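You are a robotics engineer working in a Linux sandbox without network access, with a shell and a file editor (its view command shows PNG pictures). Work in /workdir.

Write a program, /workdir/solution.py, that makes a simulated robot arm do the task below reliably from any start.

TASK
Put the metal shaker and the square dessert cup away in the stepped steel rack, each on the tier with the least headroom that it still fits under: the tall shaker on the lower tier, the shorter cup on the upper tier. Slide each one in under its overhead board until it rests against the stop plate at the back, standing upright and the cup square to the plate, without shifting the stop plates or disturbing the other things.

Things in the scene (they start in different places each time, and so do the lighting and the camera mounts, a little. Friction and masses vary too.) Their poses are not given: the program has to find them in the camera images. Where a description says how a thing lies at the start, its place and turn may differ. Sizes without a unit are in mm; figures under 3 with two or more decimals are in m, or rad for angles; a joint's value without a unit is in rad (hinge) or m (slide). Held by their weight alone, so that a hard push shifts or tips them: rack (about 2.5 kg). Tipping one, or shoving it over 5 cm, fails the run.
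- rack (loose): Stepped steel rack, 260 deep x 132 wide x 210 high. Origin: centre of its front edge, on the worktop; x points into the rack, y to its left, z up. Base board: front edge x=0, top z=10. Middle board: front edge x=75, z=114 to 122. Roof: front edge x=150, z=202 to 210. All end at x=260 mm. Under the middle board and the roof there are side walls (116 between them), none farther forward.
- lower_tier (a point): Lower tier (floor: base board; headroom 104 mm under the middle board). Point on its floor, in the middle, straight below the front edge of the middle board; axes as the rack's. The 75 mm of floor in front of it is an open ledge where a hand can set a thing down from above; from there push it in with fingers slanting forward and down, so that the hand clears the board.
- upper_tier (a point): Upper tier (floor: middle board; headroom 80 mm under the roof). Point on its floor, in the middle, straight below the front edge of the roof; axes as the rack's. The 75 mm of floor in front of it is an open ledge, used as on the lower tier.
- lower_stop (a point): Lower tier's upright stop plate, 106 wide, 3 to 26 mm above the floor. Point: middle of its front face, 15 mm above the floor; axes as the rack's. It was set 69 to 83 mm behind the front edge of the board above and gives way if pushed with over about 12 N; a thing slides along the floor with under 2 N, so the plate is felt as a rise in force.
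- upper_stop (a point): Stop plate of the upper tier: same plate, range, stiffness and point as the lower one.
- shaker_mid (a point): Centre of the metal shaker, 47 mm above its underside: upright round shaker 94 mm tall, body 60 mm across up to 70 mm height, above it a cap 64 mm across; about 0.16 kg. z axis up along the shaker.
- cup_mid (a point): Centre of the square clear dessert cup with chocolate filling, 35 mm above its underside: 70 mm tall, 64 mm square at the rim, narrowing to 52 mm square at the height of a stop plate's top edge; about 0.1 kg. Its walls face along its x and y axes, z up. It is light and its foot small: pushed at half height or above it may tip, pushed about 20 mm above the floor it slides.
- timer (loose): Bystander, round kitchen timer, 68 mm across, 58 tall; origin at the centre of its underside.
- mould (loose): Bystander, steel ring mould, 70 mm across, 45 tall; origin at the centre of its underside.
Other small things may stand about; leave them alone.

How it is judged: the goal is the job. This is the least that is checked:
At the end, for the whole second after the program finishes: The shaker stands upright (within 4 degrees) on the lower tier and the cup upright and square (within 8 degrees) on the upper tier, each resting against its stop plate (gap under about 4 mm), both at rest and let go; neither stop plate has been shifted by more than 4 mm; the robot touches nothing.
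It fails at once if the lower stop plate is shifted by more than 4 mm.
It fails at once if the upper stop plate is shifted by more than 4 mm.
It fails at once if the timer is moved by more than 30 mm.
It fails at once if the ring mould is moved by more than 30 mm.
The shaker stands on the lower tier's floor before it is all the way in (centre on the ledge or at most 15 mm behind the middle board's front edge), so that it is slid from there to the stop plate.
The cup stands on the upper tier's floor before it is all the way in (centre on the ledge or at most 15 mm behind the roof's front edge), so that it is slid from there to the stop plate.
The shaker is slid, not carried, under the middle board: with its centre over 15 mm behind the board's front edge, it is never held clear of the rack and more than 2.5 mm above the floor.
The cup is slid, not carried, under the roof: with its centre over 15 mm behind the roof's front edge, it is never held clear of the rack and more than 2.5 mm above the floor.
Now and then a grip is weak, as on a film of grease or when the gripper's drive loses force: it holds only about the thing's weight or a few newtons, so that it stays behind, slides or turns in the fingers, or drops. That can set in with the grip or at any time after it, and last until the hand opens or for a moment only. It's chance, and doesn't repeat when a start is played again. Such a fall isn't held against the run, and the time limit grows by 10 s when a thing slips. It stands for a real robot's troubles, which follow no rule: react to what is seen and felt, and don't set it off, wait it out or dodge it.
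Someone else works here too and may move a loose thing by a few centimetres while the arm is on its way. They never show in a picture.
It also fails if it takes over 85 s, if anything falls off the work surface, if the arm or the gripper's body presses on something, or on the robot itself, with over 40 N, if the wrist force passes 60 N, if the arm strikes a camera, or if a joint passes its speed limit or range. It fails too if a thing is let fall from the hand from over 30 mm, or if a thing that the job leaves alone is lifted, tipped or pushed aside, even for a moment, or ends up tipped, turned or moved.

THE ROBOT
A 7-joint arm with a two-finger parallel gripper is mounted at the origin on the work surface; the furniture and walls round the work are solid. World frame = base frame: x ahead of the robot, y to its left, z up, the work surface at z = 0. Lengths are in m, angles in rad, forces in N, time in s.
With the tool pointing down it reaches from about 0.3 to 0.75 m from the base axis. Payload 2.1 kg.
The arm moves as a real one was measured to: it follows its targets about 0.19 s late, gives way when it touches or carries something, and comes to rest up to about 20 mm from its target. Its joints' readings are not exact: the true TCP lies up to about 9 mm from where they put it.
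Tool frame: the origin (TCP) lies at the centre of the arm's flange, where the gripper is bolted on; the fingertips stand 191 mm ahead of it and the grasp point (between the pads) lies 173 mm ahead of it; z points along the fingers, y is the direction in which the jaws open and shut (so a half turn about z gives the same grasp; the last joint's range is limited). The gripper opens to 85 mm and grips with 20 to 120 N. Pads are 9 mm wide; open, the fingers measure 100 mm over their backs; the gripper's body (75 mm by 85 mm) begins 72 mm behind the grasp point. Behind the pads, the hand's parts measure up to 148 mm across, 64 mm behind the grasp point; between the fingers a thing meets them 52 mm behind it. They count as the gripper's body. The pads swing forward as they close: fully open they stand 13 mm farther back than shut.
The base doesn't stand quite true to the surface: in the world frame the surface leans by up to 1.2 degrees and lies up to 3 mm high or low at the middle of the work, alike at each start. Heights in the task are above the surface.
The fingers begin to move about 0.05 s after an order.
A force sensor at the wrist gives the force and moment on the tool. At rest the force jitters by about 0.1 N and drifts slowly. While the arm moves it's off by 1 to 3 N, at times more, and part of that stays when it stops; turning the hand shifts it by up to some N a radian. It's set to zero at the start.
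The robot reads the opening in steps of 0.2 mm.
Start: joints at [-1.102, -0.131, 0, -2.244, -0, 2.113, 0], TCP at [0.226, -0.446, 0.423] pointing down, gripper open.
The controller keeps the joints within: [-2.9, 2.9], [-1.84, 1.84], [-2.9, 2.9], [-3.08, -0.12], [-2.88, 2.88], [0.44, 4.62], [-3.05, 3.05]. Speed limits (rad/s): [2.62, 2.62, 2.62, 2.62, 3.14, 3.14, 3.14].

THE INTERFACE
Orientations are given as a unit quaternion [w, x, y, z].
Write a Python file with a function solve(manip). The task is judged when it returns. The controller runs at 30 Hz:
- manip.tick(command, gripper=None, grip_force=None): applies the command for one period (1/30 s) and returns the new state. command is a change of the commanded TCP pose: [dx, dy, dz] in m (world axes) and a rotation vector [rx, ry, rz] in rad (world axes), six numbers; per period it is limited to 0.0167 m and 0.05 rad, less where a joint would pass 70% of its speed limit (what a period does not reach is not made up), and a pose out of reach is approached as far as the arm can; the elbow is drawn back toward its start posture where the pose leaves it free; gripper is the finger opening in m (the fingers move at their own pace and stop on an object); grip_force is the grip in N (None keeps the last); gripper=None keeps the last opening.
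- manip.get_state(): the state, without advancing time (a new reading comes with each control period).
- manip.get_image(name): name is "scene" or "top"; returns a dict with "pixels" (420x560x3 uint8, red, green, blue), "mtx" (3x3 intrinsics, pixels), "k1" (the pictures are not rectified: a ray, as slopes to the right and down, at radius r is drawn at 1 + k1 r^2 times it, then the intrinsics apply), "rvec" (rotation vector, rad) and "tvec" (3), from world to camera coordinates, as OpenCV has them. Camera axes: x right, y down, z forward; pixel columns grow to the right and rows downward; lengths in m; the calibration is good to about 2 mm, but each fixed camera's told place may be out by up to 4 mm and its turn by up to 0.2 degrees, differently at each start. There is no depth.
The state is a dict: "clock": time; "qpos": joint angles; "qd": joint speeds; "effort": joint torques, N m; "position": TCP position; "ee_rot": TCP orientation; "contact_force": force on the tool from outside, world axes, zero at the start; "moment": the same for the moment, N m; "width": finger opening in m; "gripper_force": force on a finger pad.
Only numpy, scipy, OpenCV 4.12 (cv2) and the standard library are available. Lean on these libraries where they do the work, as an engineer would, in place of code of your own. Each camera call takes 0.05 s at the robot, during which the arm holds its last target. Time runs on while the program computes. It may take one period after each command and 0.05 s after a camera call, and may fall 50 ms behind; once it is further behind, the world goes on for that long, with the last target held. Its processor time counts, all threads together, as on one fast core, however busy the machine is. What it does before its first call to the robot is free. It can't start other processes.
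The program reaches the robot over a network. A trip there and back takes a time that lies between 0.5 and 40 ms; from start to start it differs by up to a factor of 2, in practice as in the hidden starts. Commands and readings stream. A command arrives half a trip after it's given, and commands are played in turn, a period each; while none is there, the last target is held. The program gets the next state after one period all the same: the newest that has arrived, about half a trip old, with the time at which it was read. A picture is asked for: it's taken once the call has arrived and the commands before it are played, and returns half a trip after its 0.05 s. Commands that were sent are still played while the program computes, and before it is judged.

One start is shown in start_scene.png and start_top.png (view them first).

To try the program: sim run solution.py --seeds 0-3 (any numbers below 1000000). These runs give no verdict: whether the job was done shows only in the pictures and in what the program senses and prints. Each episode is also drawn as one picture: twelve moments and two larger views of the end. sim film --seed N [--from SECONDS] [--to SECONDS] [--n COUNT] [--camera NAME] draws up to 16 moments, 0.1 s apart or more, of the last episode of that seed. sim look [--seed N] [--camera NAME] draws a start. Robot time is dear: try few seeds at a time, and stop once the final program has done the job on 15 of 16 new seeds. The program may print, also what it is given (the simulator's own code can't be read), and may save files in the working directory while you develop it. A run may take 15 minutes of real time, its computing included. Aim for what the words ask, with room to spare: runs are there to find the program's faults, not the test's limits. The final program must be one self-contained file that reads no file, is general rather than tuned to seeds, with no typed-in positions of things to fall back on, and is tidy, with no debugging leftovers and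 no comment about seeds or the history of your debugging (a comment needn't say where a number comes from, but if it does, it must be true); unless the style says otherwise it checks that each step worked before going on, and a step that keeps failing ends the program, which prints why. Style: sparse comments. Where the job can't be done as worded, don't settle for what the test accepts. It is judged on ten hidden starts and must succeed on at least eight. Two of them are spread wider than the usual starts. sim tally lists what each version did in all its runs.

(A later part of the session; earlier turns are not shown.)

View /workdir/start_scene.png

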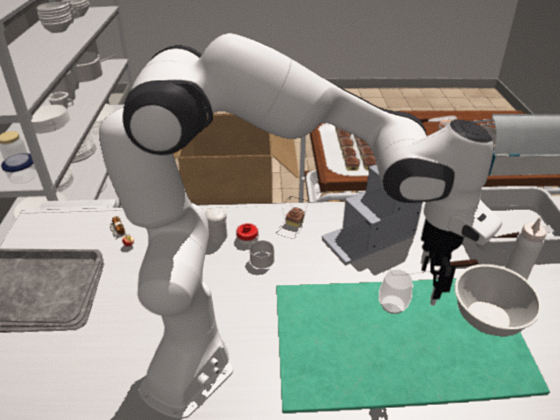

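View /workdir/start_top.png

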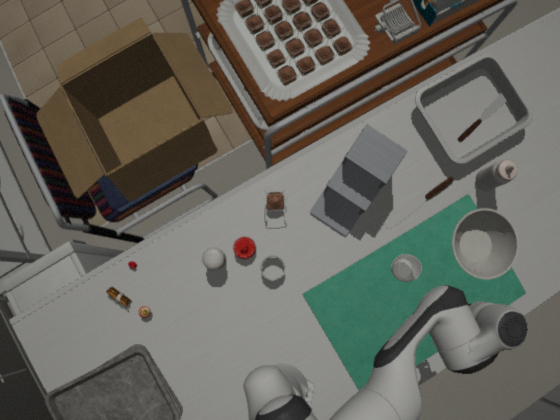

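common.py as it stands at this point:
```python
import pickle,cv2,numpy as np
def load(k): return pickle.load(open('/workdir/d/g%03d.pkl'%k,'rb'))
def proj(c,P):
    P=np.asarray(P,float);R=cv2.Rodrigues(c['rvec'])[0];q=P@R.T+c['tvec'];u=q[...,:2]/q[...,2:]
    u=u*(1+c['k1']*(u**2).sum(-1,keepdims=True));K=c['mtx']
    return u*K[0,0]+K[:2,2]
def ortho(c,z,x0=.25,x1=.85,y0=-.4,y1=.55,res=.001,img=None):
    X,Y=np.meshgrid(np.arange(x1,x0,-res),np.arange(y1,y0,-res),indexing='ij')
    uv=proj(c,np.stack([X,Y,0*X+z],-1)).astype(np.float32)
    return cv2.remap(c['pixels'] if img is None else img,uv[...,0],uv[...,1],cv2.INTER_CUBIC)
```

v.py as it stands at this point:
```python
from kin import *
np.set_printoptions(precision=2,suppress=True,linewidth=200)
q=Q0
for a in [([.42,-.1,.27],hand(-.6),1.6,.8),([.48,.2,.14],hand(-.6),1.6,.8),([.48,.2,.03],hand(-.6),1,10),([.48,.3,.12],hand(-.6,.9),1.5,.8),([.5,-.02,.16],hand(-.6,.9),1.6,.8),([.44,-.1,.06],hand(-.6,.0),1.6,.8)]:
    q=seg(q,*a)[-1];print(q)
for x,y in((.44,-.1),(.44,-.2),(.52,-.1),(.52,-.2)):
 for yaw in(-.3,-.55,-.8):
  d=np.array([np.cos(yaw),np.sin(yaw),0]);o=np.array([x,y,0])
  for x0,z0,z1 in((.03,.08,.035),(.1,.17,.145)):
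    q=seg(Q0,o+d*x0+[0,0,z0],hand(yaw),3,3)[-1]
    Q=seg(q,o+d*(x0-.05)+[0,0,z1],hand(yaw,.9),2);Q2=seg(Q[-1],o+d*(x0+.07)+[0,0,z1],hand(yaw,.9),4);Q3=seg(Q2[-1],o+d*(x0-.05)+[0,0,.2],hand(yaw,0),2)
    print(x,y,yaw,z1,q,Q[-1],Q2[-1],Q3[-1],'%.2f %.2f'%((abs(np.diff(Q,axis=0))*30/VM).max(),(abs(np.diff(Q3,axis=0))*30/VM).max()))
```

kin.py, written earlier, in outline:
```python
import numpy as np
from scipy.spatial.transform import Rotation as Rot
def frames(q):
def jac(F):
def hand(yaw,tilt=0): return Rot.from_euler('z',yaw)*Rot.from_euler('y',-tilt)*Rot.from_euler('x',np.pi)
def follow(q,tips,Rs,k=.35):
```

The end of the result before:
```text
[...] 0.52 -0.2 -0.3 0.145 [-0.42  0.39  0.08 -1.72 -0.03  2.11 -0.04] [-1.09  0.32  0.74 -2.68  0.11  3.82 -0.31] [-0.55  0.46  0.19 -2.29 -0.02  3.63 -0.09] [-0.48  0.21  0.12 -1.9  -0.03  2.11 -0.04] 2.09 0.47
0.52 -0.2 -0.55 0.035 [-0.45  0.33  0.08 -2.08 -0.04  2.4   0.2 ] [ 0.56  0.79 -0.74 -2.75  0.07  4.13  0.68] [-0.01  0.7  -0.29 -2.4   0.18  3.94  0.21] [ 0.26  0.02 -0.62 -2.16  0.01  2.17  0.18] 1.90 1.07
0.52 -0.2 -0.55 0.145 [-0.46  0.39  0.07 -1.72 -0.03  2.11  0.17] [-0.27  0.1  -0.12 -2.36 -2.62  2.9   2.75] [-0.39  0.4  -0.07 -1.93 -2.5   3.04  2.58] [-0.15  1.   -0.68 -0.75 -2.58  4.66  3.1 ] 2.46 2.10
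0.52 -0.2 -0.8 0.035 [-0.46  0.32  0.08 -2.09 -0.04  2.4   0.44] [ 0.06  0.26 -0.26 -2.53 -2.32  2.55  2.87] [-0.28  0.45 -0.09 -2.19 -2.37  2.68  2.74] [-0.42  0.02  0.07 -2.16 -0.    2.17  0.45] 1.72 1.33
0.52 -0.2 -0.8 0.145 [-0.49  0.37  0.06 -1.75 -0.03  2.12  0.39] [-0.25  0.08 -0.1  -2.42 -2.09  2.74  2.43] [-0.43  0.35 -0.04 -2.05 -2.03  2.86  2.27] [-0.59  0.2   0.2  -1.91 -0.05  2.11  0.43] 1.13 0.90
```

```bash
cd /workdir; cat >> common.py <<'E'
cup=[(93,228),(613,244),(1227,151),(1557,195),(157,500),(595,538),(1129,468),(1688,502),(222,784),(733,789),(1174,769),(1581,791),(276,1040),(663,1097),(1142,1090),(1711,1052)]
sh=[(172,212),(677,153),(1113,185),(1619,217),(274,490),(781,452),(1069,515),(1571,489),(140,800),(620,782),(1042,823),(1713,741),(96,1142),(766,1013),(1037,1154),(1514,1125)]
mo=[(187,259),(773,244),(1142,241),(1652,265),(189,542),(744,543),(1229,524),(1709,548),(285,835),(742,847),(1241,826),(1614,843),(205,1127),(659,1149),(1152,1142),(1612,1158)]
def w(L,k,z):
    u,v=L[k];p=np.array([.85-(v%300)*.002,.55-(u%475)*.002]);n=np.array([.35,.01]);return n+(p-n)*(1.55-z)/1.55
E
cat > v.py <<'E'
from common import *
rows=[]
for L,z in((sh,.082),(mo,.02)):
  ims=[]
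  for k in range(16):
    c=load(k)['top'][0];p=w(L,k,z)
    A,Rr=np.meshgrid(np.linspace(0,2*np.pi,120),np.arange(0,.05,.0005))
    uv=proj(c,np.stack([p[0]+Rr*np.cos(A),p[1]+Rr*np.sin(A),0*A+z],-1)).astype(np.float32)
    im=cv2.remap(c['pixels'],uv[...,0],uv[...,1],cv2.INTER_CUBIC).astype(float)
    im=im/np.median(im[-5:].reshape(-1,3),0)
    print(k,np.round(100*np.median(im[::6,:,1],1)).astype(int),np.round(100*np.median((im[...,0]-im[...,2])[30:60])))
    ims.append(cv2.resize(np.clip((im-.4)*350,0,255).astype(np.uint8),None,fx=2,fy=2))
  rows+= [np.hstack(ims[:8]),np.hstack(ims[8:])]
ims=[]
for k,L,z in((1,sh,.05),(4,sh,.05),(5,sh,.05),(2,cup,.03),(8,cup,.03),(10,cup,.03),(15,cup,.03),(9,cup,.03)):
    c=load(k)['scene'][0];p=np.round(proj(c,np.r_[w(L,k,z),z])).astype(int)
    ims.append(cv2.resize(c['pixels'][p[1]-25:p[1]+25,p[0]-20:p[0]+20],None,fx=6,fy=6,interpolation=cv2.INTER_CUBIC))
rows.append(np.hstack(ims))
cv2.imwrite('pics/a.png',np.vstack(rows)[:,:,::-1])
E
python3 v.py
```

View /workdir/pics/a.png

```text
0 [101 101 100 100  99  98  96  93  89  83  72  67  90  99  99 100 100] 4.0
1 [ 96 100 100  99  97  96  93  89  84  79  76  81  88  93  94  96  99] 3.0
2 [ 99 101 100  98  95  93  88  84  78  71  68  78  94  99 100 100 100] 3.0
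3 [ 99  99  99  99  98  96  94  91  85  80  82  86  96 100 100 100 100] 3.0
4 [ 98  99 100 100  99 100 100 100  98  91  80  88  98 100 100 100 100] 3.0
5 [100  99  99 100  99  99 100 100  97  90  79  87  98 100 100 100 100] 6.0
6 [100 100  99  99 100 100 100 100  98  90  79  84  94  99  99 100 100] 2.0
7 [ 99 100 100 101 100 100 100 100  97  89  79  85  97 100 100 100 100] 11.0
8 [100 101 100  99  99 100 100  96  91  83  74  82  96 100 100 100 100] 5.0
9 [103 103 101 102 102 102 102 101  95  88  84  86  99 101 100 100 100] 3.0
10 [105 104 102 101 101 100  97  93  88  83  74  82  89  97  99 100 100] 3.0
11 [ 99 101 103 103 101 101  99  97  92  86  81  94  99 100 100 100 100] 3.0
12 [ 97  97  99  99  99  99  99  96  89  82  76  80  96 100 100 100 100] 4.0
13 [102 103 101  99  97  96  91  88  83  76  71  77  88  99 100 100 100] 3.0
14 [105 104 103 102  99  98  97  94  91  83  71  58  59  78  98  99 100] 3.0
15 [ 99  99  99  99  99 100 100 100  99  93  83  87  97  99 100 100 100] 1.0
0 [ 99  99  99 100 100 100 100 100 100  98  84  66  73  92  99 100 100] 1.0
1 [100 100 100 100 100 100 100 100 100  99  88  67  78  96  99 100 100] -1.0
2 [101 101 100 101 101 101 101 101 101 101  96  81  78  96 100 101 100] -1.0
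3 [100 100 100 100 100 101 100  97  83  67  58  57  58  62  75  94  99] 0.0
4 [ 99 100 100 100 100 100 100 100 100 100  95  78  80  96 100 100 100] -0.0
5 [101 100 100 100 100 100 100 100 100 100  93  82  85  96 100 100 100] -0.0
6 [101 100 100 100 100 100 100 100 100  99  96  89  86  93  99 100 100] 0.0
7 [100 100 100 100 100 100 100 100 100 100  94  84  89  98 100 100 100] 1.0
8 [100  99 100 100 100 100 100 100 100  99  95  85  89  98 100 100 100] 0.0
9 [101 100  99 100 100 100 100 100  99  98  89  79  77  87  97  99 100] 0.0
10 [100 100  99  99  99 100 100 100 100  99  89  75  79  94  99 100 100] 1.0
11 [ 66  68  68  68  68  69  69  69  68  68  69  69  71  79  95 100 100] 0.0
12 [ 99 100  99  99 100  99  99  99 100  99  94  77  83  96  99 100 100] 1.0
13 [100 101 101 101 101 101 101 101 101  98  90  73  76  93  99 100 100] -1.0
14 [100 100 100 100 100 100 100 100 100  92  70  60  66  87  98  99 100] 0.0
15 [101 100 100 100 100 100 100 100 100  99  92  78  80  95  99 100 100] 0.0
```

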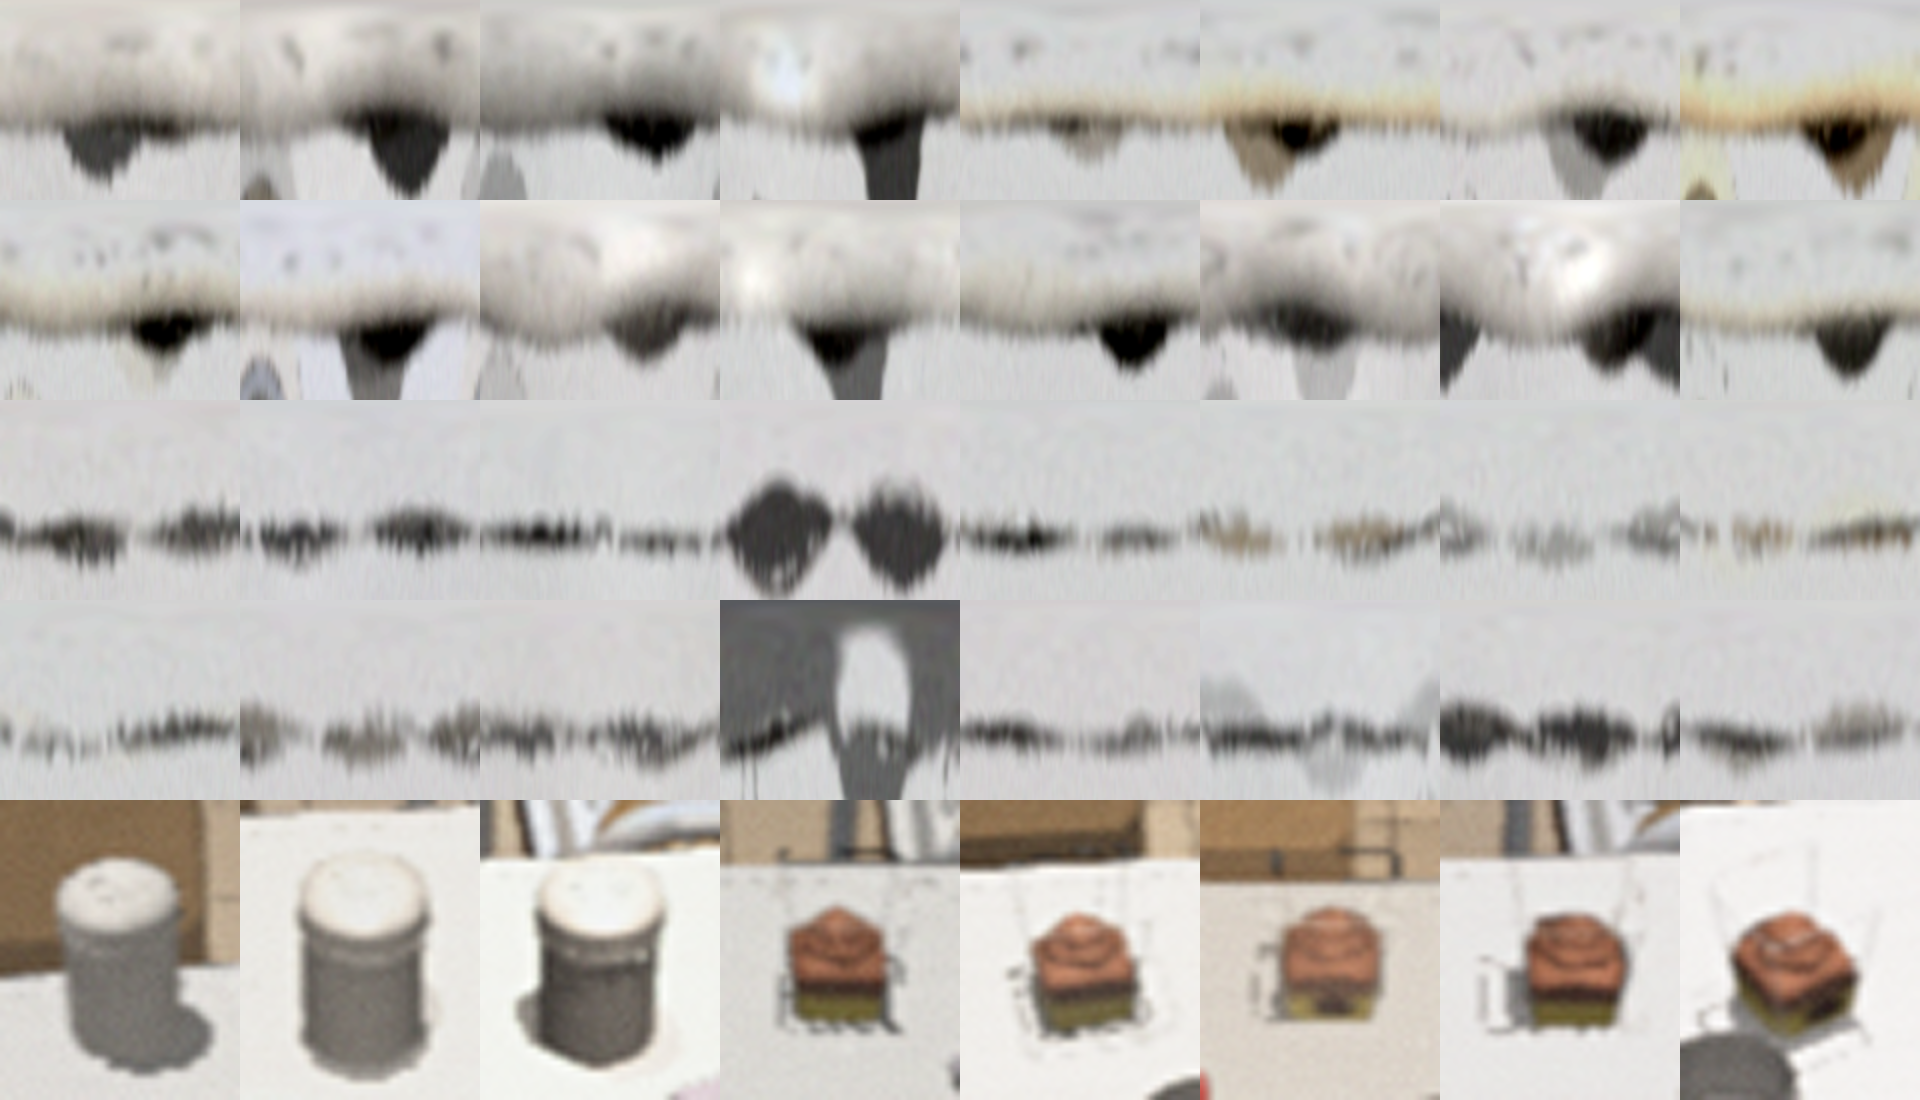

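```bash
cd /workdir; cat > vis.py <<'E'
import cv2
import numpy as np
from scipy.ndimage import map_coordinates
from scipy.optimize import minimize
from scipy.spatial.transform import Rotation as Rot
from kin import frames

TABLE_R = np.eye(3); TABLE_P=np.array([0,0,.003])
WORK = (0.22, 0.78, -0.36, 0.56)
CAP_BACK, CAP_RADIUS = 0.19, 0.04

def heading(a):
    return np.stack([np.cos(a), np.sin(a)], -1)

def turn(xy, a):
    c, s = np.cos(a), np.sin(a)
    return np.asarray(xy) @ np.array([[c, s], [-s, c]])

def around(xy, r):
    return (xy[0] - r, xy[0] + r, xy[1] - r, xy[1] + r)

def circle(r, z, sign=1, n=40):
    d = heading(np.arange(n) * 2 * np.pi / n)
    return np.c_[r * d, np.full(n, z), sign * d]

def rack_edges():
    rows = []
    for x0, x1, z in ((0, .075, .010), (.075, .150, .122), (.150, .260, .210)):
        for y in np.linspace(-.058, .058, 12):
            rows.append((x0, y, z, 1, 0))
        for x in np.arange(x0 + .008, x1 - .012, .010):
            rows += [(x, .066, z, 0, 1), (x, -.066, z, 0, 1)]
    rows += [(.260, y, .210, 1, 0) for y in np.linspace(-.058, .058, 12)]
    return np.array(rows)

RACK = rack_edges()
SHAKER = np.vstack([circle(.026, .085, -1), circle(.029, .085, -1), circle(.0335, .085, 1)])
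MOULD = np.vstack([circle(.031, .025, -1), circle(.0375, .025, 1)])

class View:
    def __init__(self, image, q):
        self.R = Rot.from_rotvec(image['rvec']).as_matrix()
        self.t = self.R @ TABLE_P + image['tvec']
        self.R = self.R @ TABLE_R
        self.K, self.k1 = image['mtx'], image['k1']
        self.rgb = image['pixels'].astype(np.float32)
        self.log = np.log(cv2.GaussianBlur(self.rgb.mean(2), (0, 0), .6) + 15)
        self.free = np.ones(self.log.shape, np.float32)
        F = frames(q)
        P = lambda i, *p: (F[i, :3, 3] + F[i, :3, :3] @ p - TABLE_P) @ TABLE_R
        for a, b, r in ((P(0, 0, 0, -.33), P(0, 0, 0, 0), .11), (P(1, 0, 0, -.07), P(1, 0, 0, .07), .075),
                        (P(1, 0, 0, 0), P(2, 0, 0, -.05), .075), (P(3, 0, 0, -.07), P(3, 0, 0, .07), .07),
                        (P(4, 0, 0, -.33), P(4, 0, 0, -.2), .07), (P(4, 0, .04, -.2), P(4, 0, .08, 0), .055),
                        (P(4, 0, .08, 0), P(4, 0, -.01, 0), .06), (P(5, 0, 0, 0), P(6, 0, 0, 0), .058),
                        (P(7, 0, 0, -.16), P(7, 0, 0, .07), .05), (P(7, 0, 0, -.03), P(7, .05, .05, -.03), .04),
                        (P(7, 0, -.05, .11), P(7, 0, .05, .11), .028), (P(7, 0, -.04, .17), P(7, 0, .04, .17), .015)):
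            for p in np.linspace(a, b, 8):
                cv2.circle(self.free, np.round(self.project(p)).astype(int).tolist(), int(r * self.K[0, 0] / (self.R @ p + self.t)[2]) + 1, 0, -1)

    def project(self, p):
        c = p @ self.R.T + self.t
        u = c[..., :2] / c[..., 2:]
        return u * (1 + self.k1 * (u * u).sum(-1, keepdims=True)) * self.K[0, 0] + self.K[:2, 2]

    def sample(self, image, p):
        uv = self.project(p)
        return map_coordinates(image, [uv[..., 1], uv[..., 0]], order=1, mode='nearest')

    def plan(self, box, z, step, *images):
        x, y = np.meshgrid(np.arange(box[0], box[1], step), np.arange(box[2], box[3], step), indexing='ij')
        uv = self.project(np.stack([x, y, np.full_like(x, z)], -1)).astype(np.float32)
        return [cv2.remap(i, uv, None, cv2.INTER_LINEAR, borderMode=cv2.BORDER_REPLICATE) for i in images]

    def scan(self, model, box, yaws, signed, step=.003, avoid=()):
        pad = int(np.hypot(model[:, 0], model[:, 1]).max() / step) + 2
        big = np.array(box) + pad * step * np.array([-1, 1, -1, 1])
        slopes = {}
        for z in set(model[:, 2]):
            log, free = self.plan(big, z, step, self.log, self.free)
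            slopes[z] = [g * (free > .99) * np.float32(.003 / step) for g in np.gradient(log)]
        h, w = np.array(log.shape) - 2 * pad
        allowed = np.ones((h, w), np.float32)
        for xy, r in avoid:
            cv2.circle(allowed, (int((xy[1] - box[2]) / step), int((xy[0] - box[0]) / step)), int(r / step), 0, -1)
        best = (-1, None)
        for yaw in yaws:
            total, cache = np.zeros((h, w), np.float32), {}
            cells = np.round(turn(model[:, :2], yaw) / step).astype(int) + pad
            for (i, j), z, n in zip(cells, model[:, 2], turn(model[:, 3:], yaw).tolist()):
                if (z, *n) not in cache:
                    cache[z, *n] = strength(n[0] * slopes[z][0] + n[1] * slopes[z][1], signed)
                total += cache[z, *n][i:i + h, j:j + w]
            i, j = np.unravel_index(np.argmax(total * allowed), total.shape)
            if total[i, j] > best[0]:
                best = total[i, j], np.array([box[0] + i * step, box[2] + j * step, yaw])
        return best[1]

    def points(self, model, pose):
        return np.c_[turn(model[:, :2], pose[2]) + pose[:2], model[:, 2]]

    def visible(self, model, pose):
        return self.sample(self.free, self.points(model, pose)) > .99

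    def refine(self, model, pose, signed, knee=.04):
        seen = self.visible(model, pose)
        if seen.sum() < 10:
            return pose, 0, 0
        model = model[seen]
        unit = np.array([.002, .002, 0 if signed else .015])

        def cost(d):
            p = pose + d * unit
            pts, n = self.points(model, p), np.c_[turn(model[:, 3:], p[2]) * .0015, np.zeros(len(model))]
            a, b = self.sample(self.log, np.stack([pts + n, pts - n]))
            return -strength(a - b, signed, knee).mean()
        fit = minimize(cost, np.zeros(3), method='Nelder-Mead', options={'initial_simplex': np.vstack([np.zeros(3), np.eye(3)]), 'xatol': .05, 'fatol': 1})
        return pose + fit.x * unit, -fit.fun, seen.mean()

    def blobs(self, box, z, step=.0015):
        rgb, free = self.plan(box, z, step, self.rgb, self.free)
        return rgb, free

def strength(g, signed, knee=.03):
    g = g if signed else np.abs(g)
    return np.maximum(g, 0) / (np.abs(g) + np.float32(knee))

def coloured(v, box=WORK):
    """Red and brown patches: (kind, x, y, yaw, size)."""
    step = .002
    rgb, free = v.plan(box, .028, step, v.rgb, v.free)
    rgb = rgb / v.white
    red = (rgb[..., 0] - rgb[..., 1])
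    n, labels, stats, _ = cv2.connectedComponentsWithStats((red / (rgb[..., 0]+.1) > .13).astype(np.uint8))
    out=[]
    for k in np.flatnonzero((stats[:, 4] * step ** 2 > .025 ** 2) & (stats[:, 4] * step ** 2 < .085 ** 2)):
        m = labels == k
        level=np.median(red[m])
        m = (cv2.dilate(m.astype(np.uint8), np.ones((3, 3))) > 0)
        wgt=np.clip(red[m]/level*2.5-.75,0,1)
        p = (np.argwhere(m) @ [1, 1j]) * step + box[0] + 1j * box[2]
        c = np.average(p,weights=wgt)
        m4 = np.average((p - c) ** 4,weights=wgt)
        ring=np.c_[circle(.05,0)[:,:2]+[c.real,c.imag],np.full(40,.028)]
        col=np.stack([v.sample(v.rgb[...,i],ring) for i in range(3)],-1)/v.white
        out.append(dict(x=c.real,y=c.imag,yaw=np.angle(-m4)/4,size=np.sqrt(wgt.sum())*step,sq=abs(m4)/np.average(abs(p-c)**4,weights=wgt),el=abs(np.average((p-c)**2,weights=wgt))/np.average(abs(p-c)**2,weights=wgt),
          g=np.median(rgb[m][:,1]/rgb[m][:,0]),b=np.median(rgb[m][:,2]/rgb[m][:,0]),ring=np.mean((np.ptp(col,axis=1)<.15)&(col.mean(1)>.4))))
    return out
E
cat > v.py <<'E'
from common import *
from vis import *
import time
cv2.setNumThreads(1)
np.set_printoptions(precision=3,suppress=True,linewidth=200)
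ims=[]
for k in range(16):
    o=load(k);t=time.time();v=View(o['top'][0],o['state']['qpos'])
    r=v.refine(RACK,v.scan(RACK,(.3,.7,-.35,.15),np.arange(-1.3,.3,.035),False),False);t1=time.time()
    av=[(r[0][:2]+x*heading(r[0][2]),.08) for x in(.05,.13,.21)]
    s=v.refine(SHAKER,v.scan(SHAKER[:80],WORK,[0],True,.002,avoid=av),True);t2=time.time()
    v.white=np.median(v.plan((.3,.55,-.1,.3),0,.005,v.rgb)[0].reshape(-1,3),0)
    cs=coloured(v);t3=time.time()
    av+=[(s[0],.06)]+[((c['x'],c['y']),.06) for c in cs]
    m=v.refine(MOULD,v.scan(MOULD,WORK,[0],True,.002,avoid=av),True)
    print(k,r[0],'%.2f'%r[1],'| sh',(s[0][:2]-w(sh,k,.08))*1e3,'%.2f'%s[1],'| mo',(m[0][:2]-w(mo,k,.02))*1e3,'%.2f'%m[1],np.diff([t,t1,t2,t3,time.time()]))
    for c in cs:
        if c['ring']>.4:print('     ',' '.join('%s %.3f'%i for i in c.items()))
    im=cv2.resize(o['top'][0]['pixels'],None,fx=3,fy=3,interpolation=cv2.INTER_CUBIC)
    for M,p in((RACK,r[0]),(SHAKER[80:],s[0]),(MOULD[40:],m[0])):
        for u in v.project(v.points(M,p)): cv2.circle(im,((u+.5)*3-.5).round().astype(int).tolist(),1,(0,255,0),-1)
    ims.append(im[330:900,380:1330])
cv2.imwrite('pics/a.png',np.vstack([np.hstack([ims[i],ims[j]]) for i,j in((3,6),(7,11),(14,15))])[:,:,::-1])
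E
OMP_NUM_THREADS=1 python3 v.py
```

View /workdir/pics/a.png

```text
0 [ 0.459 -0.126 -0.536] 0.75 | sh [-89.67  -28.656] 0.67 | mo [90.905 29.02 ] 0.60 [0.252 0.105 0.053 0.107]
      x 0.254 y 0.472 yaw -0.557 size 0.027 sq 0.268 el 0.153 g 0.745 b 0.502 ring 0.900
      x 0.276 y 0.508 yaw -0.690 size 0.029 sq 0.174 el 0.288 g 0.703 b 0.403 ring 0.900
      x 0.365 y 0.034 yaw 0.647 size 0.056 sq 0.008 el 0.013 g 0.276 b 0.247 ring 1.000
      x 0.396 y 0.357 yaw 0.716 size 0.048 sq 0.278 el 0.015 g 0.706 b 0.548 ring 1.000
      x 0.563 y 0.395 yaw -0.270 size 0.061 sq 0.987 el 0.994 g 0.659 b 0.577 ring 0.475
      x 0.725 y -0.055 yaw -0.282 size 0.078 sq 0.931 el 0.967 g 0.636 b 0.406 ring 0.525
      x 0.746 y 0.079 yaw -0.388 size 0.053 sq 0.577 el 0.648 g 0.632 b 0.389 ring 0.525
1 [ 0.438 -0.077 -0.756] 0.65 | sh [-172.245 -180.265] 0.67 | mo [180.351 187.012] 0.51 [0.24  0.075 0.051 0.115]
      x 0.260 y 0.468 yaw -0.584 size 0.028 sq 0.275 el 0.080 g 0.715 b 0.457 ring 0.900
      x 0.282 y 0.505 yaw -0.545 size 0.030 sq 0.145 el 0.293 g 0.712 b 0.432 ring 0.900
      x 0.364 y 0.269 yaw -0.302 size 0.047 sq 0.281 el 0.016 g 0.713 b 0.563 ring 1.000
      x 0.371 y 0.137 yaw -0.141 size 0.056 sq 0.017 el 0.007 g 0.269 b 0.251 ring 1.000
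      x 0.567 y 0.394 yaw -0.272 size 0.061 sq 0.988 el 0.994 g 0.672 b 0.606 ring 0.475
      x 0.728 y -0.055 yaw -0.285 size 0.076 sq 0.927 el 0.964 g 0.653 b 0.434 ring 0.525
      x 0.747 y 0.075 yaw -0.412 size 0.054 sq 0.496 el 0.584 g 0.641 b 0.405 ring 0.600
      x 0.755 y -0.007 yaw -0.345 size 0.055 sq 0.695 el 0.795 g 0.649 b 0.414 ring 0.450
2 [ 0.479 -0.132 -0.612] 0.75 | sh [-122.322 -559.442] 0.62 | mo [ 0.029 -1.71 ] 0.72 [0.234 0.072 0.049 0.116]
      x 0.255 y 0.463 yaw -0.591 size 0.028 sq 0.335 el 0.090 g 0.712 b 0.451 ring 0.900
      x 0.277 y 0.499 yaw -0.603 size 0.029 sq 0.207 el 0.270 g 0.695 b 0.418 ring 0.900
      x 0.335 y 0.013 yaw 0.450 size 0.055 sq 0.006 el 0.013 g 0.295 b 0.274 ring 1.000
      x 0.565 y 0.387 yaw -0.268 size 0.061 sq 0.987 el 0.994 g 0.654 b 0.598 ring 0.450
      x 0.544 y -0.004 yaw 0.509 size 0.047 sq 0.290 el 0.007 g 0.709 b 0.561 ring 1.000
      x 0.727 y -0.063 yaw -0.283 size 0.076 sq 0.927 el 0.965 g 0.641 b 0.419 ring 0.525
      x 0.748 y 0.068 yaw -0.397 size 0.051 sq 0.564 el 0.636 g 0.637 b 0.402 ring 0.525
      x 0.754 y -0.013 yaw -0.337 size 0.056 sq 0.695 el 0.797 g 0.633 b 0.400 ring 0.425
3 [ 0.437 -0.074 -0.731] 0.61 | sh [ 86.848 382.088] 0.49 | mo [ 2.034 -2.249] 0.48 [0.239 0.071 0.046 0.112]
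      x 0.259 y 0.469 yaw -0.544 size 0.027 sq 0.359 el 0.041 g 0.714 b 0.461 ring 0.900
      x 0.282 y 0.506 yaw -0.621 size 0.029 sq 0.201 el 0.273 g 0.714 b 0.405 ring 0.900
      x 0.394 y -0.000 yaw 0.046 size 0.056 sq 0.010 el 0.010 g 0.292 b 0.268 ring 1.000
      x 0.458 y 0.280 yaw -0.561 size 0.047 sq 0.288 el 0.012 g 0.709 b 0.554 ring 1.000
      x 0.566 y 0.395 yaw -0.272 size 0.060 sq 0.988 el 0.995 g 0.659 b 0.595 ring 0.450
      x 0.728 y -0.056 yaw -0.285 size 0.074 sq 0.933 el 0.967 g 0.627 b 0.384 ring 0.500
      x 0.747 y 0.074 yaw -0.407 size 0.052 sq 0.553 el 0.642 g 0.636 b 0.397 ring 0.525
4 [ 0.435 -0.155 -0.742] 0.65 | sh [ 33.194 530.62 ] 0.49 | mo [-0.427 -0.534] 0.68 [0.228 0.073 0.049 0.136]
      x 0.253 y 0.468 yaw -0.565 size 0.028 sq 0.288 el 0.096 g 0.725 b 0.455 ring 0.900
      x 0.275 y 0.504 yaw -0.638 size 0.030 sq 0.185 el 0.250 g 0.714 b 0.421 ring 0.900
      x 0.336 y -0.013 yaw 0.065 size 0.056 sq 0.009 el 0.003 g 0.301 b 0.276 ring 1.000
      x 0.448 y 0.233 yaw -0.087 size 0.047 sq 0.282 el 0.010 g 0.700 b 0.532 ring 1.000
      x 0.562 y 0.390 yaw -0.273 size 0.060 sq 0.988 el 0.995 g 0.647 b 0.584 ring 0.475
      x 0.724 y -0.063 yaw -0.285 size 0.079 sq 0.935 el 0.968 g 0.635 b 0.410 ring 0.500
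      x 0.744 y 0.073 yaw -0.391 size 0.053 sq 0.610 el 0.667 g 0.632 b 0.387 ring 0.475
5 [ 0.458 -0.163 -0.694] 0.67 | sh [-2.148  1.487] 0.65 | mo [-1.328  0.011] 0.57 [0.252 0.072 0.047 0.11 ]
      x 0.256 y 0.467 yaw -0.535 size 0.028 sq 0.335 el 0.109 g 0.724 b 0.457 ring 0.900
      x 0.278 y 0.503 yaw -0.668 size 0.030 sq 0.238 el 0.244 g 0.690 b 0.413 ring 0.900
      x 0.336 y 0.125 yaw 0.530 size 0.056 sq 0.007 el 0.009 g 0.299 b 0.268 ring 1.000
      x 0.373 y 0.303 yaw -0.659 size 0.048 sq 0.301 el 0.018 g 0.680 b 0.494 ring 1.000
      x 0.560 y 0.390 yaw -0.270 size 0.061 sq 0.988 el 0.994 g 0.639 b 0.585 ring 0.450
      x 0.724 y -0.063 yaw -0.280 size 0.076 sq 0.941 el 0.972 g 0.623 b 0.387 ring 0.525
      x 0.743 y 0.074 yaw -0.383 size 0.056 sq 0.598 el 0.665 g 0.623 b 0.377 ring 0.500
      x 0.752 y -0.014 yaw -0.351 size 0.061 sq 0.724 el 0.813 g 0.627 b 0.382 ring 0.425
6 [ 0.443 -0.074 -0.672] 0.58 | sh [ 81.352 227.997] 0.44 | mo [ 18.204 314.913] 0.56 [0.224 0.073 0.046 0.109]
      x 0.256 y 0.465 yaw -0.565 size 0.028 sq 0.290 el 0.151 g 0.751 b 0.531 ring 0.900
      x 0.279 y 0.502 yaw -0.659 size 0.029 sq 0.206 el 0.280 g 0.733 b 0.484 ring 0.900
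      x 0.401 y 0.104 yaw -0.047 size 0.056 sq 0.011 el 0.005 g 0.433 b 0.422 ring 1.000
      x 0.511 y 0.188 yaw -0.437 size 0.048 sq 0.271 el 0.015 g 0.761 b 0.643 ring 1.000
      x 0.563 y 0.386 yaw -0.266 size 0.061 sq 0.987 el 0.994 g 0.725 b 0.642 ring 0.475
      x 0.728 y -0.063 yaw -0.278 size 0.072 sq 0.938 el 0.970 g 0.703 b 0.552 ring 0.550
      x 0.748 y 0.068 yaw -0.390 size 0.050 sq 0.583 el 0.665 g 0.705 b 0.540 ring 0.525
      x 0.755 y -0.012 yaw -0.362 size 0.057 sq 0.688 el 0.784 g 0.720 b 0.562 ring 0.425
7 [ 0.464 -0.075 -0.57 ] 0.60 | sh [ 27.018 291.698] 0.49 | mo [-1.338  0.206] 0.58 [0.222 0.074 0.047 0.104]
      x 0.255 y 0.467 yaw -0.516 size 0.030 sq 0.323 el 0.072 g 0.716 b 0.445 ring 0.900
      x 0.277 y 0.503 yaw -0.643 size 0.031 sq 0.232 el 0.178 g 0.680 b 0.403 ring 0.900
      x 0.367 y 0.158 yaw -0.189 size 0.056 sq 0.015 el 0.006 g 0.311 b 0.271 ring 1.000
      x 0.444 y 0.025 yaw 0.295 size 0.047 sq 0.304 el 0.010 g 0.665 b 0.468 ring 1.000
      x 0.559 y 0.392 yaw -0.271 size 0.061 sq 0.988 el 0.994 g 0.641 b 0.583 ring 0.450
      x 0.724 y -0.062 yaw -0.281 size 0.077 sq 0.939 el 0.971 g 0.627 b 0.393 ring 0.500
      x 0.742 y 0.076 yaw -0.384 size 0.058 sq 0.579 el 0.650 g 0.622 b 0.370 ring 0.475
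8 [ 0.495 -0.068 -0.713] 0.69 | sh [ 55.091 275.242] 0.45 | mo [-1.035  1.812] 0.62 [0.242 0.101 0.048 0.31 ]
      x 0.257 y 0.468 yaw -0.517 size 0.028 sq 0.308 el 0.090 g 0.714 b 0.417 ring 0.900
      x 0.279 y 0.504 yaw -0.620 size 0.030 sq 0.198 el 0.267 g 0.686 b 0.361 ring 0.900
      x 0.355 y 0.173 yaw -0.364 size 0.056 sq 0.009 el 0.007 g 0.271 b 0.252 ring 1.000
      x 0.482 y 0.103 yaw 0.675 size 0.047 sq 0.292 el 0.008 g 0.694 b 0.527 ring 1.000
      x 0.568 y 0.394 yaw -0.266 size 0.061 sq 0.987 el 0.994 g 0.624 b 0.569 ring 0.450
      x 0.728 y -0.050 yaw -0.282 size 0.076 sq 0.923 el 0.962 g 0.628 b 0.390 ring 0.525
      x 0.748 y 0.076 yaw -0.413 size 0.052 sq 0.497 el 0.595 g 0.612 b 0.359 ring 0.525
9 [ 0.448 -0.135 -0.6  ] 0.66 | sh [ 18.322 285.405] 0.49 | mo [-2.084 -0.82 ] 0.60 [0.323 0.076 0.055 0.119]
      x 0.262 y 0.469 yaw -0.566 size 0.027 sq 0.313 el 0.115 g 0.725 b 0.466 ring 0.900
      x 0.284 y 0.505 yaw -0.658 size 0.029 sq 0.195 el 0.298 g 0.695 b 0.422 ring 0.900
      x 0.336 y 0.123 yaw 0.714 size 0.056 sq 0.008 el 0.007 g 0.285 b 0.261 ring 1.000
      x 0.471 y 0.033 yaw -0.567 size 0.047 sq 0.301 el 0.016 g 0.701 b 0.534 ring 1.000
      x 0.565 y 0.391 yaw -0.270 size 0.061 sq 0.987 el 0.994 g 0.642 b 0.577 ring 0.450
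      x 0.728 y -0.058 yaw -0.280 size 0.071 sq 0.945 el 0.973 g 0.616 b 0.372 ring 0.550
      x 0.746 y 0.073 yaw -0.401 size 0.053 sq 0.565 el 0.656 g 0.624 b 0.376 ring 0.500
      x 0.755 y -0.009 yaw -0.371 size 0.058 sq 0.678 el 0.772 g 0.625 b 0.374 ring 0.475
10 [ 0.461 -0.129 -0.731] 0.71 | sh [  -6.288 -377.061] 0.59 | mo [  3.706 392.065] 0.55 [0.247 0.074 0.049 0.139]
      x 0.257 y 0.470 yaw -0.547 size 0.028 sq 0.279 el 0.121 g 0.791 b 0.647 ring 0.900
      x 0.279 y 0.506 yaw -0.612 size 0.031 sq 0.192 el 0.254 g 0.789 b 0.623 ring 0.925
      x 0.360 y 0.119 yaw 0.183 size 0.056 sq 0.009 el 0.010 g 0.449 b 0.437 ring 1.000
      x 0.507 y 0.096 yaw 0.439 size 0.048 sq 0.273 el 0.009 g 0.779 b 0.674 ring 1.000
      x 0.564 y 0.393 yaw -0.271 size 0.061 sq 0.987 el 0.994 g 0.736 b 0.655 ring 0.475
      x 0.727 y -0.058 yaw -0.287 size 0.076 sq 0.933 el 0.967 g 0.668 b 0.471 ring 0.550
      x 0.746 y 0.076 yaw -0.395 size 0.053 sq 0.550 el 0.635 g 0.676 b 0.482 ring 0.575
      x 0.754 y -0.009 yaw -0.352 size 0.058 sq 0.716 el 0.804 g 0.675 b 0.469 ring 0.450
11 [ 0.452 -0.143 -0.756] 0.63 | sh [-71.136 553.176] 0.47 | mo [ 2.608 -1.867] 0.48 [0.236 0.077 0.05  0.144]
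      x 0.250 y 0.466 yaw -0.590 size 0.028 sq 0.330 el 0.124 g 0.727 b 0.498 ring 0.900
      x 0.272 y 0.502 yaw -0.680 size 0.030 sq 0.186 el 0.292 g 0.708 b 0.442 ring 0.900
      x 0.351 y 0.037 yaw -0.728 size 0.056 sq 0.015 el 0.008 g 0.305 b 0.286 ring 1.000
      x 0.466 y 0.233 yaw -0.545 size 0.047 sq 0.277 el 0.036 g 0.710 b 0.560 ring 1.000
      x 0.554 y 0.389 yaw -0.269 size 0.062 sq 0.986 el 0.994 g 0.661 b 0.618 ring 0.450
      x 0.722 y -0.068 yaw -0.278 size 0.076 sq 0.948 el 0.975 g 0.626 b 0.384 ring 0.525
      x 0.740 y 0.075 yaw -0.358 size 0.058 sq 0.639 el 0.701 g 0.634 b 0.393 ring 0.550
      x 0.750 y -0.018 yaw -0.344 size 0.063 sq 0.739 el 0.837 g 0.635 b 0.397 ring 0.425
12 [ 0.498 -0.114 -0.727] 0.65 | sh [134.369 192.471] 0.46 | mo [-1.481 -1.036] 0.69 [0.242 0.08  0.05  0.122]
      x 0.258 y 0.470 yaw -0.590 size 0.027 sq 0.330 el 0.134 g 0.723 b 0.462 ring 0.900
      x 0.280 y 0.507 yaw -0.622 size 0.029 sq 0.188 el 0.276 g 0.705 b 0.419 ring 0.925
      x 0.389 y 0.029 yaw 0.023 size 0.055 sq 0.011 el 0.006 g 0.297 b 0.279 ring 1.000
      x 0.565 y 0.392 yaw -0.273 size 0.061 sq 0.987 el 0.994 g 0.637 b 0.583 ring 0.475
      x 0.566 y -0.004 yaw 0.315 size 0.047 sq 0.285 el 0.026 g 0.709 b 0.549 ring 1.000
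      x 0.726 y -0.060 yaw -0.284 size 0.075 sq 0.938 el 0.970 g 0.621 b 0.381 ring 0.500
      x 0.746 y 0.074 yaw -0.399 size 0.052 sq 0.593 el 0.652 g 0.629 b 0.386 ring 0.475
      x 0.754 y -0.009 yaw -0.346 size 0.058 sq 0.702 el 0.801 g 0.630 b 0.386 ring 0.425
13 [ 0.427 -0.089 -0.701] 0.64 | sh [-257.764  201.571] 0.58 | mo [ 266.734 -213.328] 0.54 [0.243 0.076 0.045 0.11 ]
      x 0.280 y 0.505 yaw -0.250 size 0.028 sq 0.132 el 0.313 g 0.789 b 0.618 ring 0.900
      x 0.341 y 0.001 yaw 0.736 size 0.056 sq 0.010 el 0.011 g 0.453 b 0.438 ring 1.000
      x 0.454 y 0.171 yaw -0.357 size 0.048 sq 0.283 el 0.010 g 0.787 b 0.685 ring 1.000
      x 0.568 y 0.387 yaw -0.270 size 0.060 sq 0.987 el 0.994 g 0.740 b 0.653 ring 0.475
      x 0.729 y -0.059 yaw -0.286 size 0.073 sq 0.929 el 0.966 g 0.717 b 0.557 ring 0.500
      x 0.750 y 0.069 yaw -0.402 size 0.049 sq 0.559 el 0.643 g 0.711 b 0.530 ring 0.550
      x 0.755 y -0.010 yaw -0.346 size 0.055 sq 0.656 el 0.773 g 0.720 b 0.551 ring 0.475
14 [ 0.455 -0.14  -0.559] 0.71 | sh [  22.557 -219.725] 0.68 | mo [-24.628 224.857] 0.60 [0.242 0.079 0.05  0.111]
      x 0.253 y 0.471 yaw -0.545 size 0.028 sq 0.308 el 0.080 g 0.716 b 0.464 ring 0.900
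      x 0.275 y 0.508 yaw -0.648 size 0.030 sq 0.229 el 0.242 g 0.705 b 0.415 ring 0.900
      x 0.331 y -0.016 yaw 0.426 size 0.056 sq 0.045 el 0.031 g 0.306 b 0.284 ring 1.000
      x 0.465 y 0.161 yaw -0.040 size 0.047 sq 0.291 el 0.013 g 0.715 b 0.565 ring 1.000
      x 0.557 y 0.391 yaw -0.266 size 0.062 sq 0.987 el 0.994 g 0.661 b 0.593 ring 0.500
      x 0.724 y -0.060 yaw -0.275 size 0.072 sq 0.951 el 0.976 g 0.626 b 0.384 ring 0.550
      x 0.742 y 0.078 yaw -0.368 size 0.055 sq 0.642 el 0.700 g 0.639 b 0.404 ring 0.550
      x 0.751 y -0.012 yaw -0.355 size 0.064 sq 0.715 el 0.803 g 0.644 b 0.410 ring 0.450
15 [ 0.453 -0.153 -0.746] 0.60 | sh [ -64.682 -186.193] 0.59 | mo [ 63.955 189.899] 0.54 [0.237 0.075 0.044 0.114]
      x 0.276 y 0.507 yaw -0.507 size 0.029 sq 0.118 el 0.281 g 0.806 b 0.655 ring 0.925
      x 0.349 y 0.010 yaw -0.001 size 0.056 sq 0.002 el 0.006 g 0.455 b 0.440 ring 1.000
      x 0.558 y 0.388 yaw -0.267 size 0.060 sq 0.988 el 0.994 g 0.758 b 0.675 ring 0.525
      x 0.542 y -0.022 yaw 0.498 size 0.048 sq 0.284 el 0.011 g 0.774 b 0.661 ring 1.000
      x 0.725 y -0.063 yaw -0.276 size 0.072 sq 0.950 el 0.976 g 0.702 b 0.540 ring 0.550
      x 0.743 y 0.075 yaw -0.372 size 0.054 sq 0.652 el 0.702 g 0.711 b 0.544 ring 0.500
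      x 0.752 y -0.013 yaw -0.369 size 0.062 sq 0.723 el 0.808 g 0.722 b 0.561 ring 0.475
```

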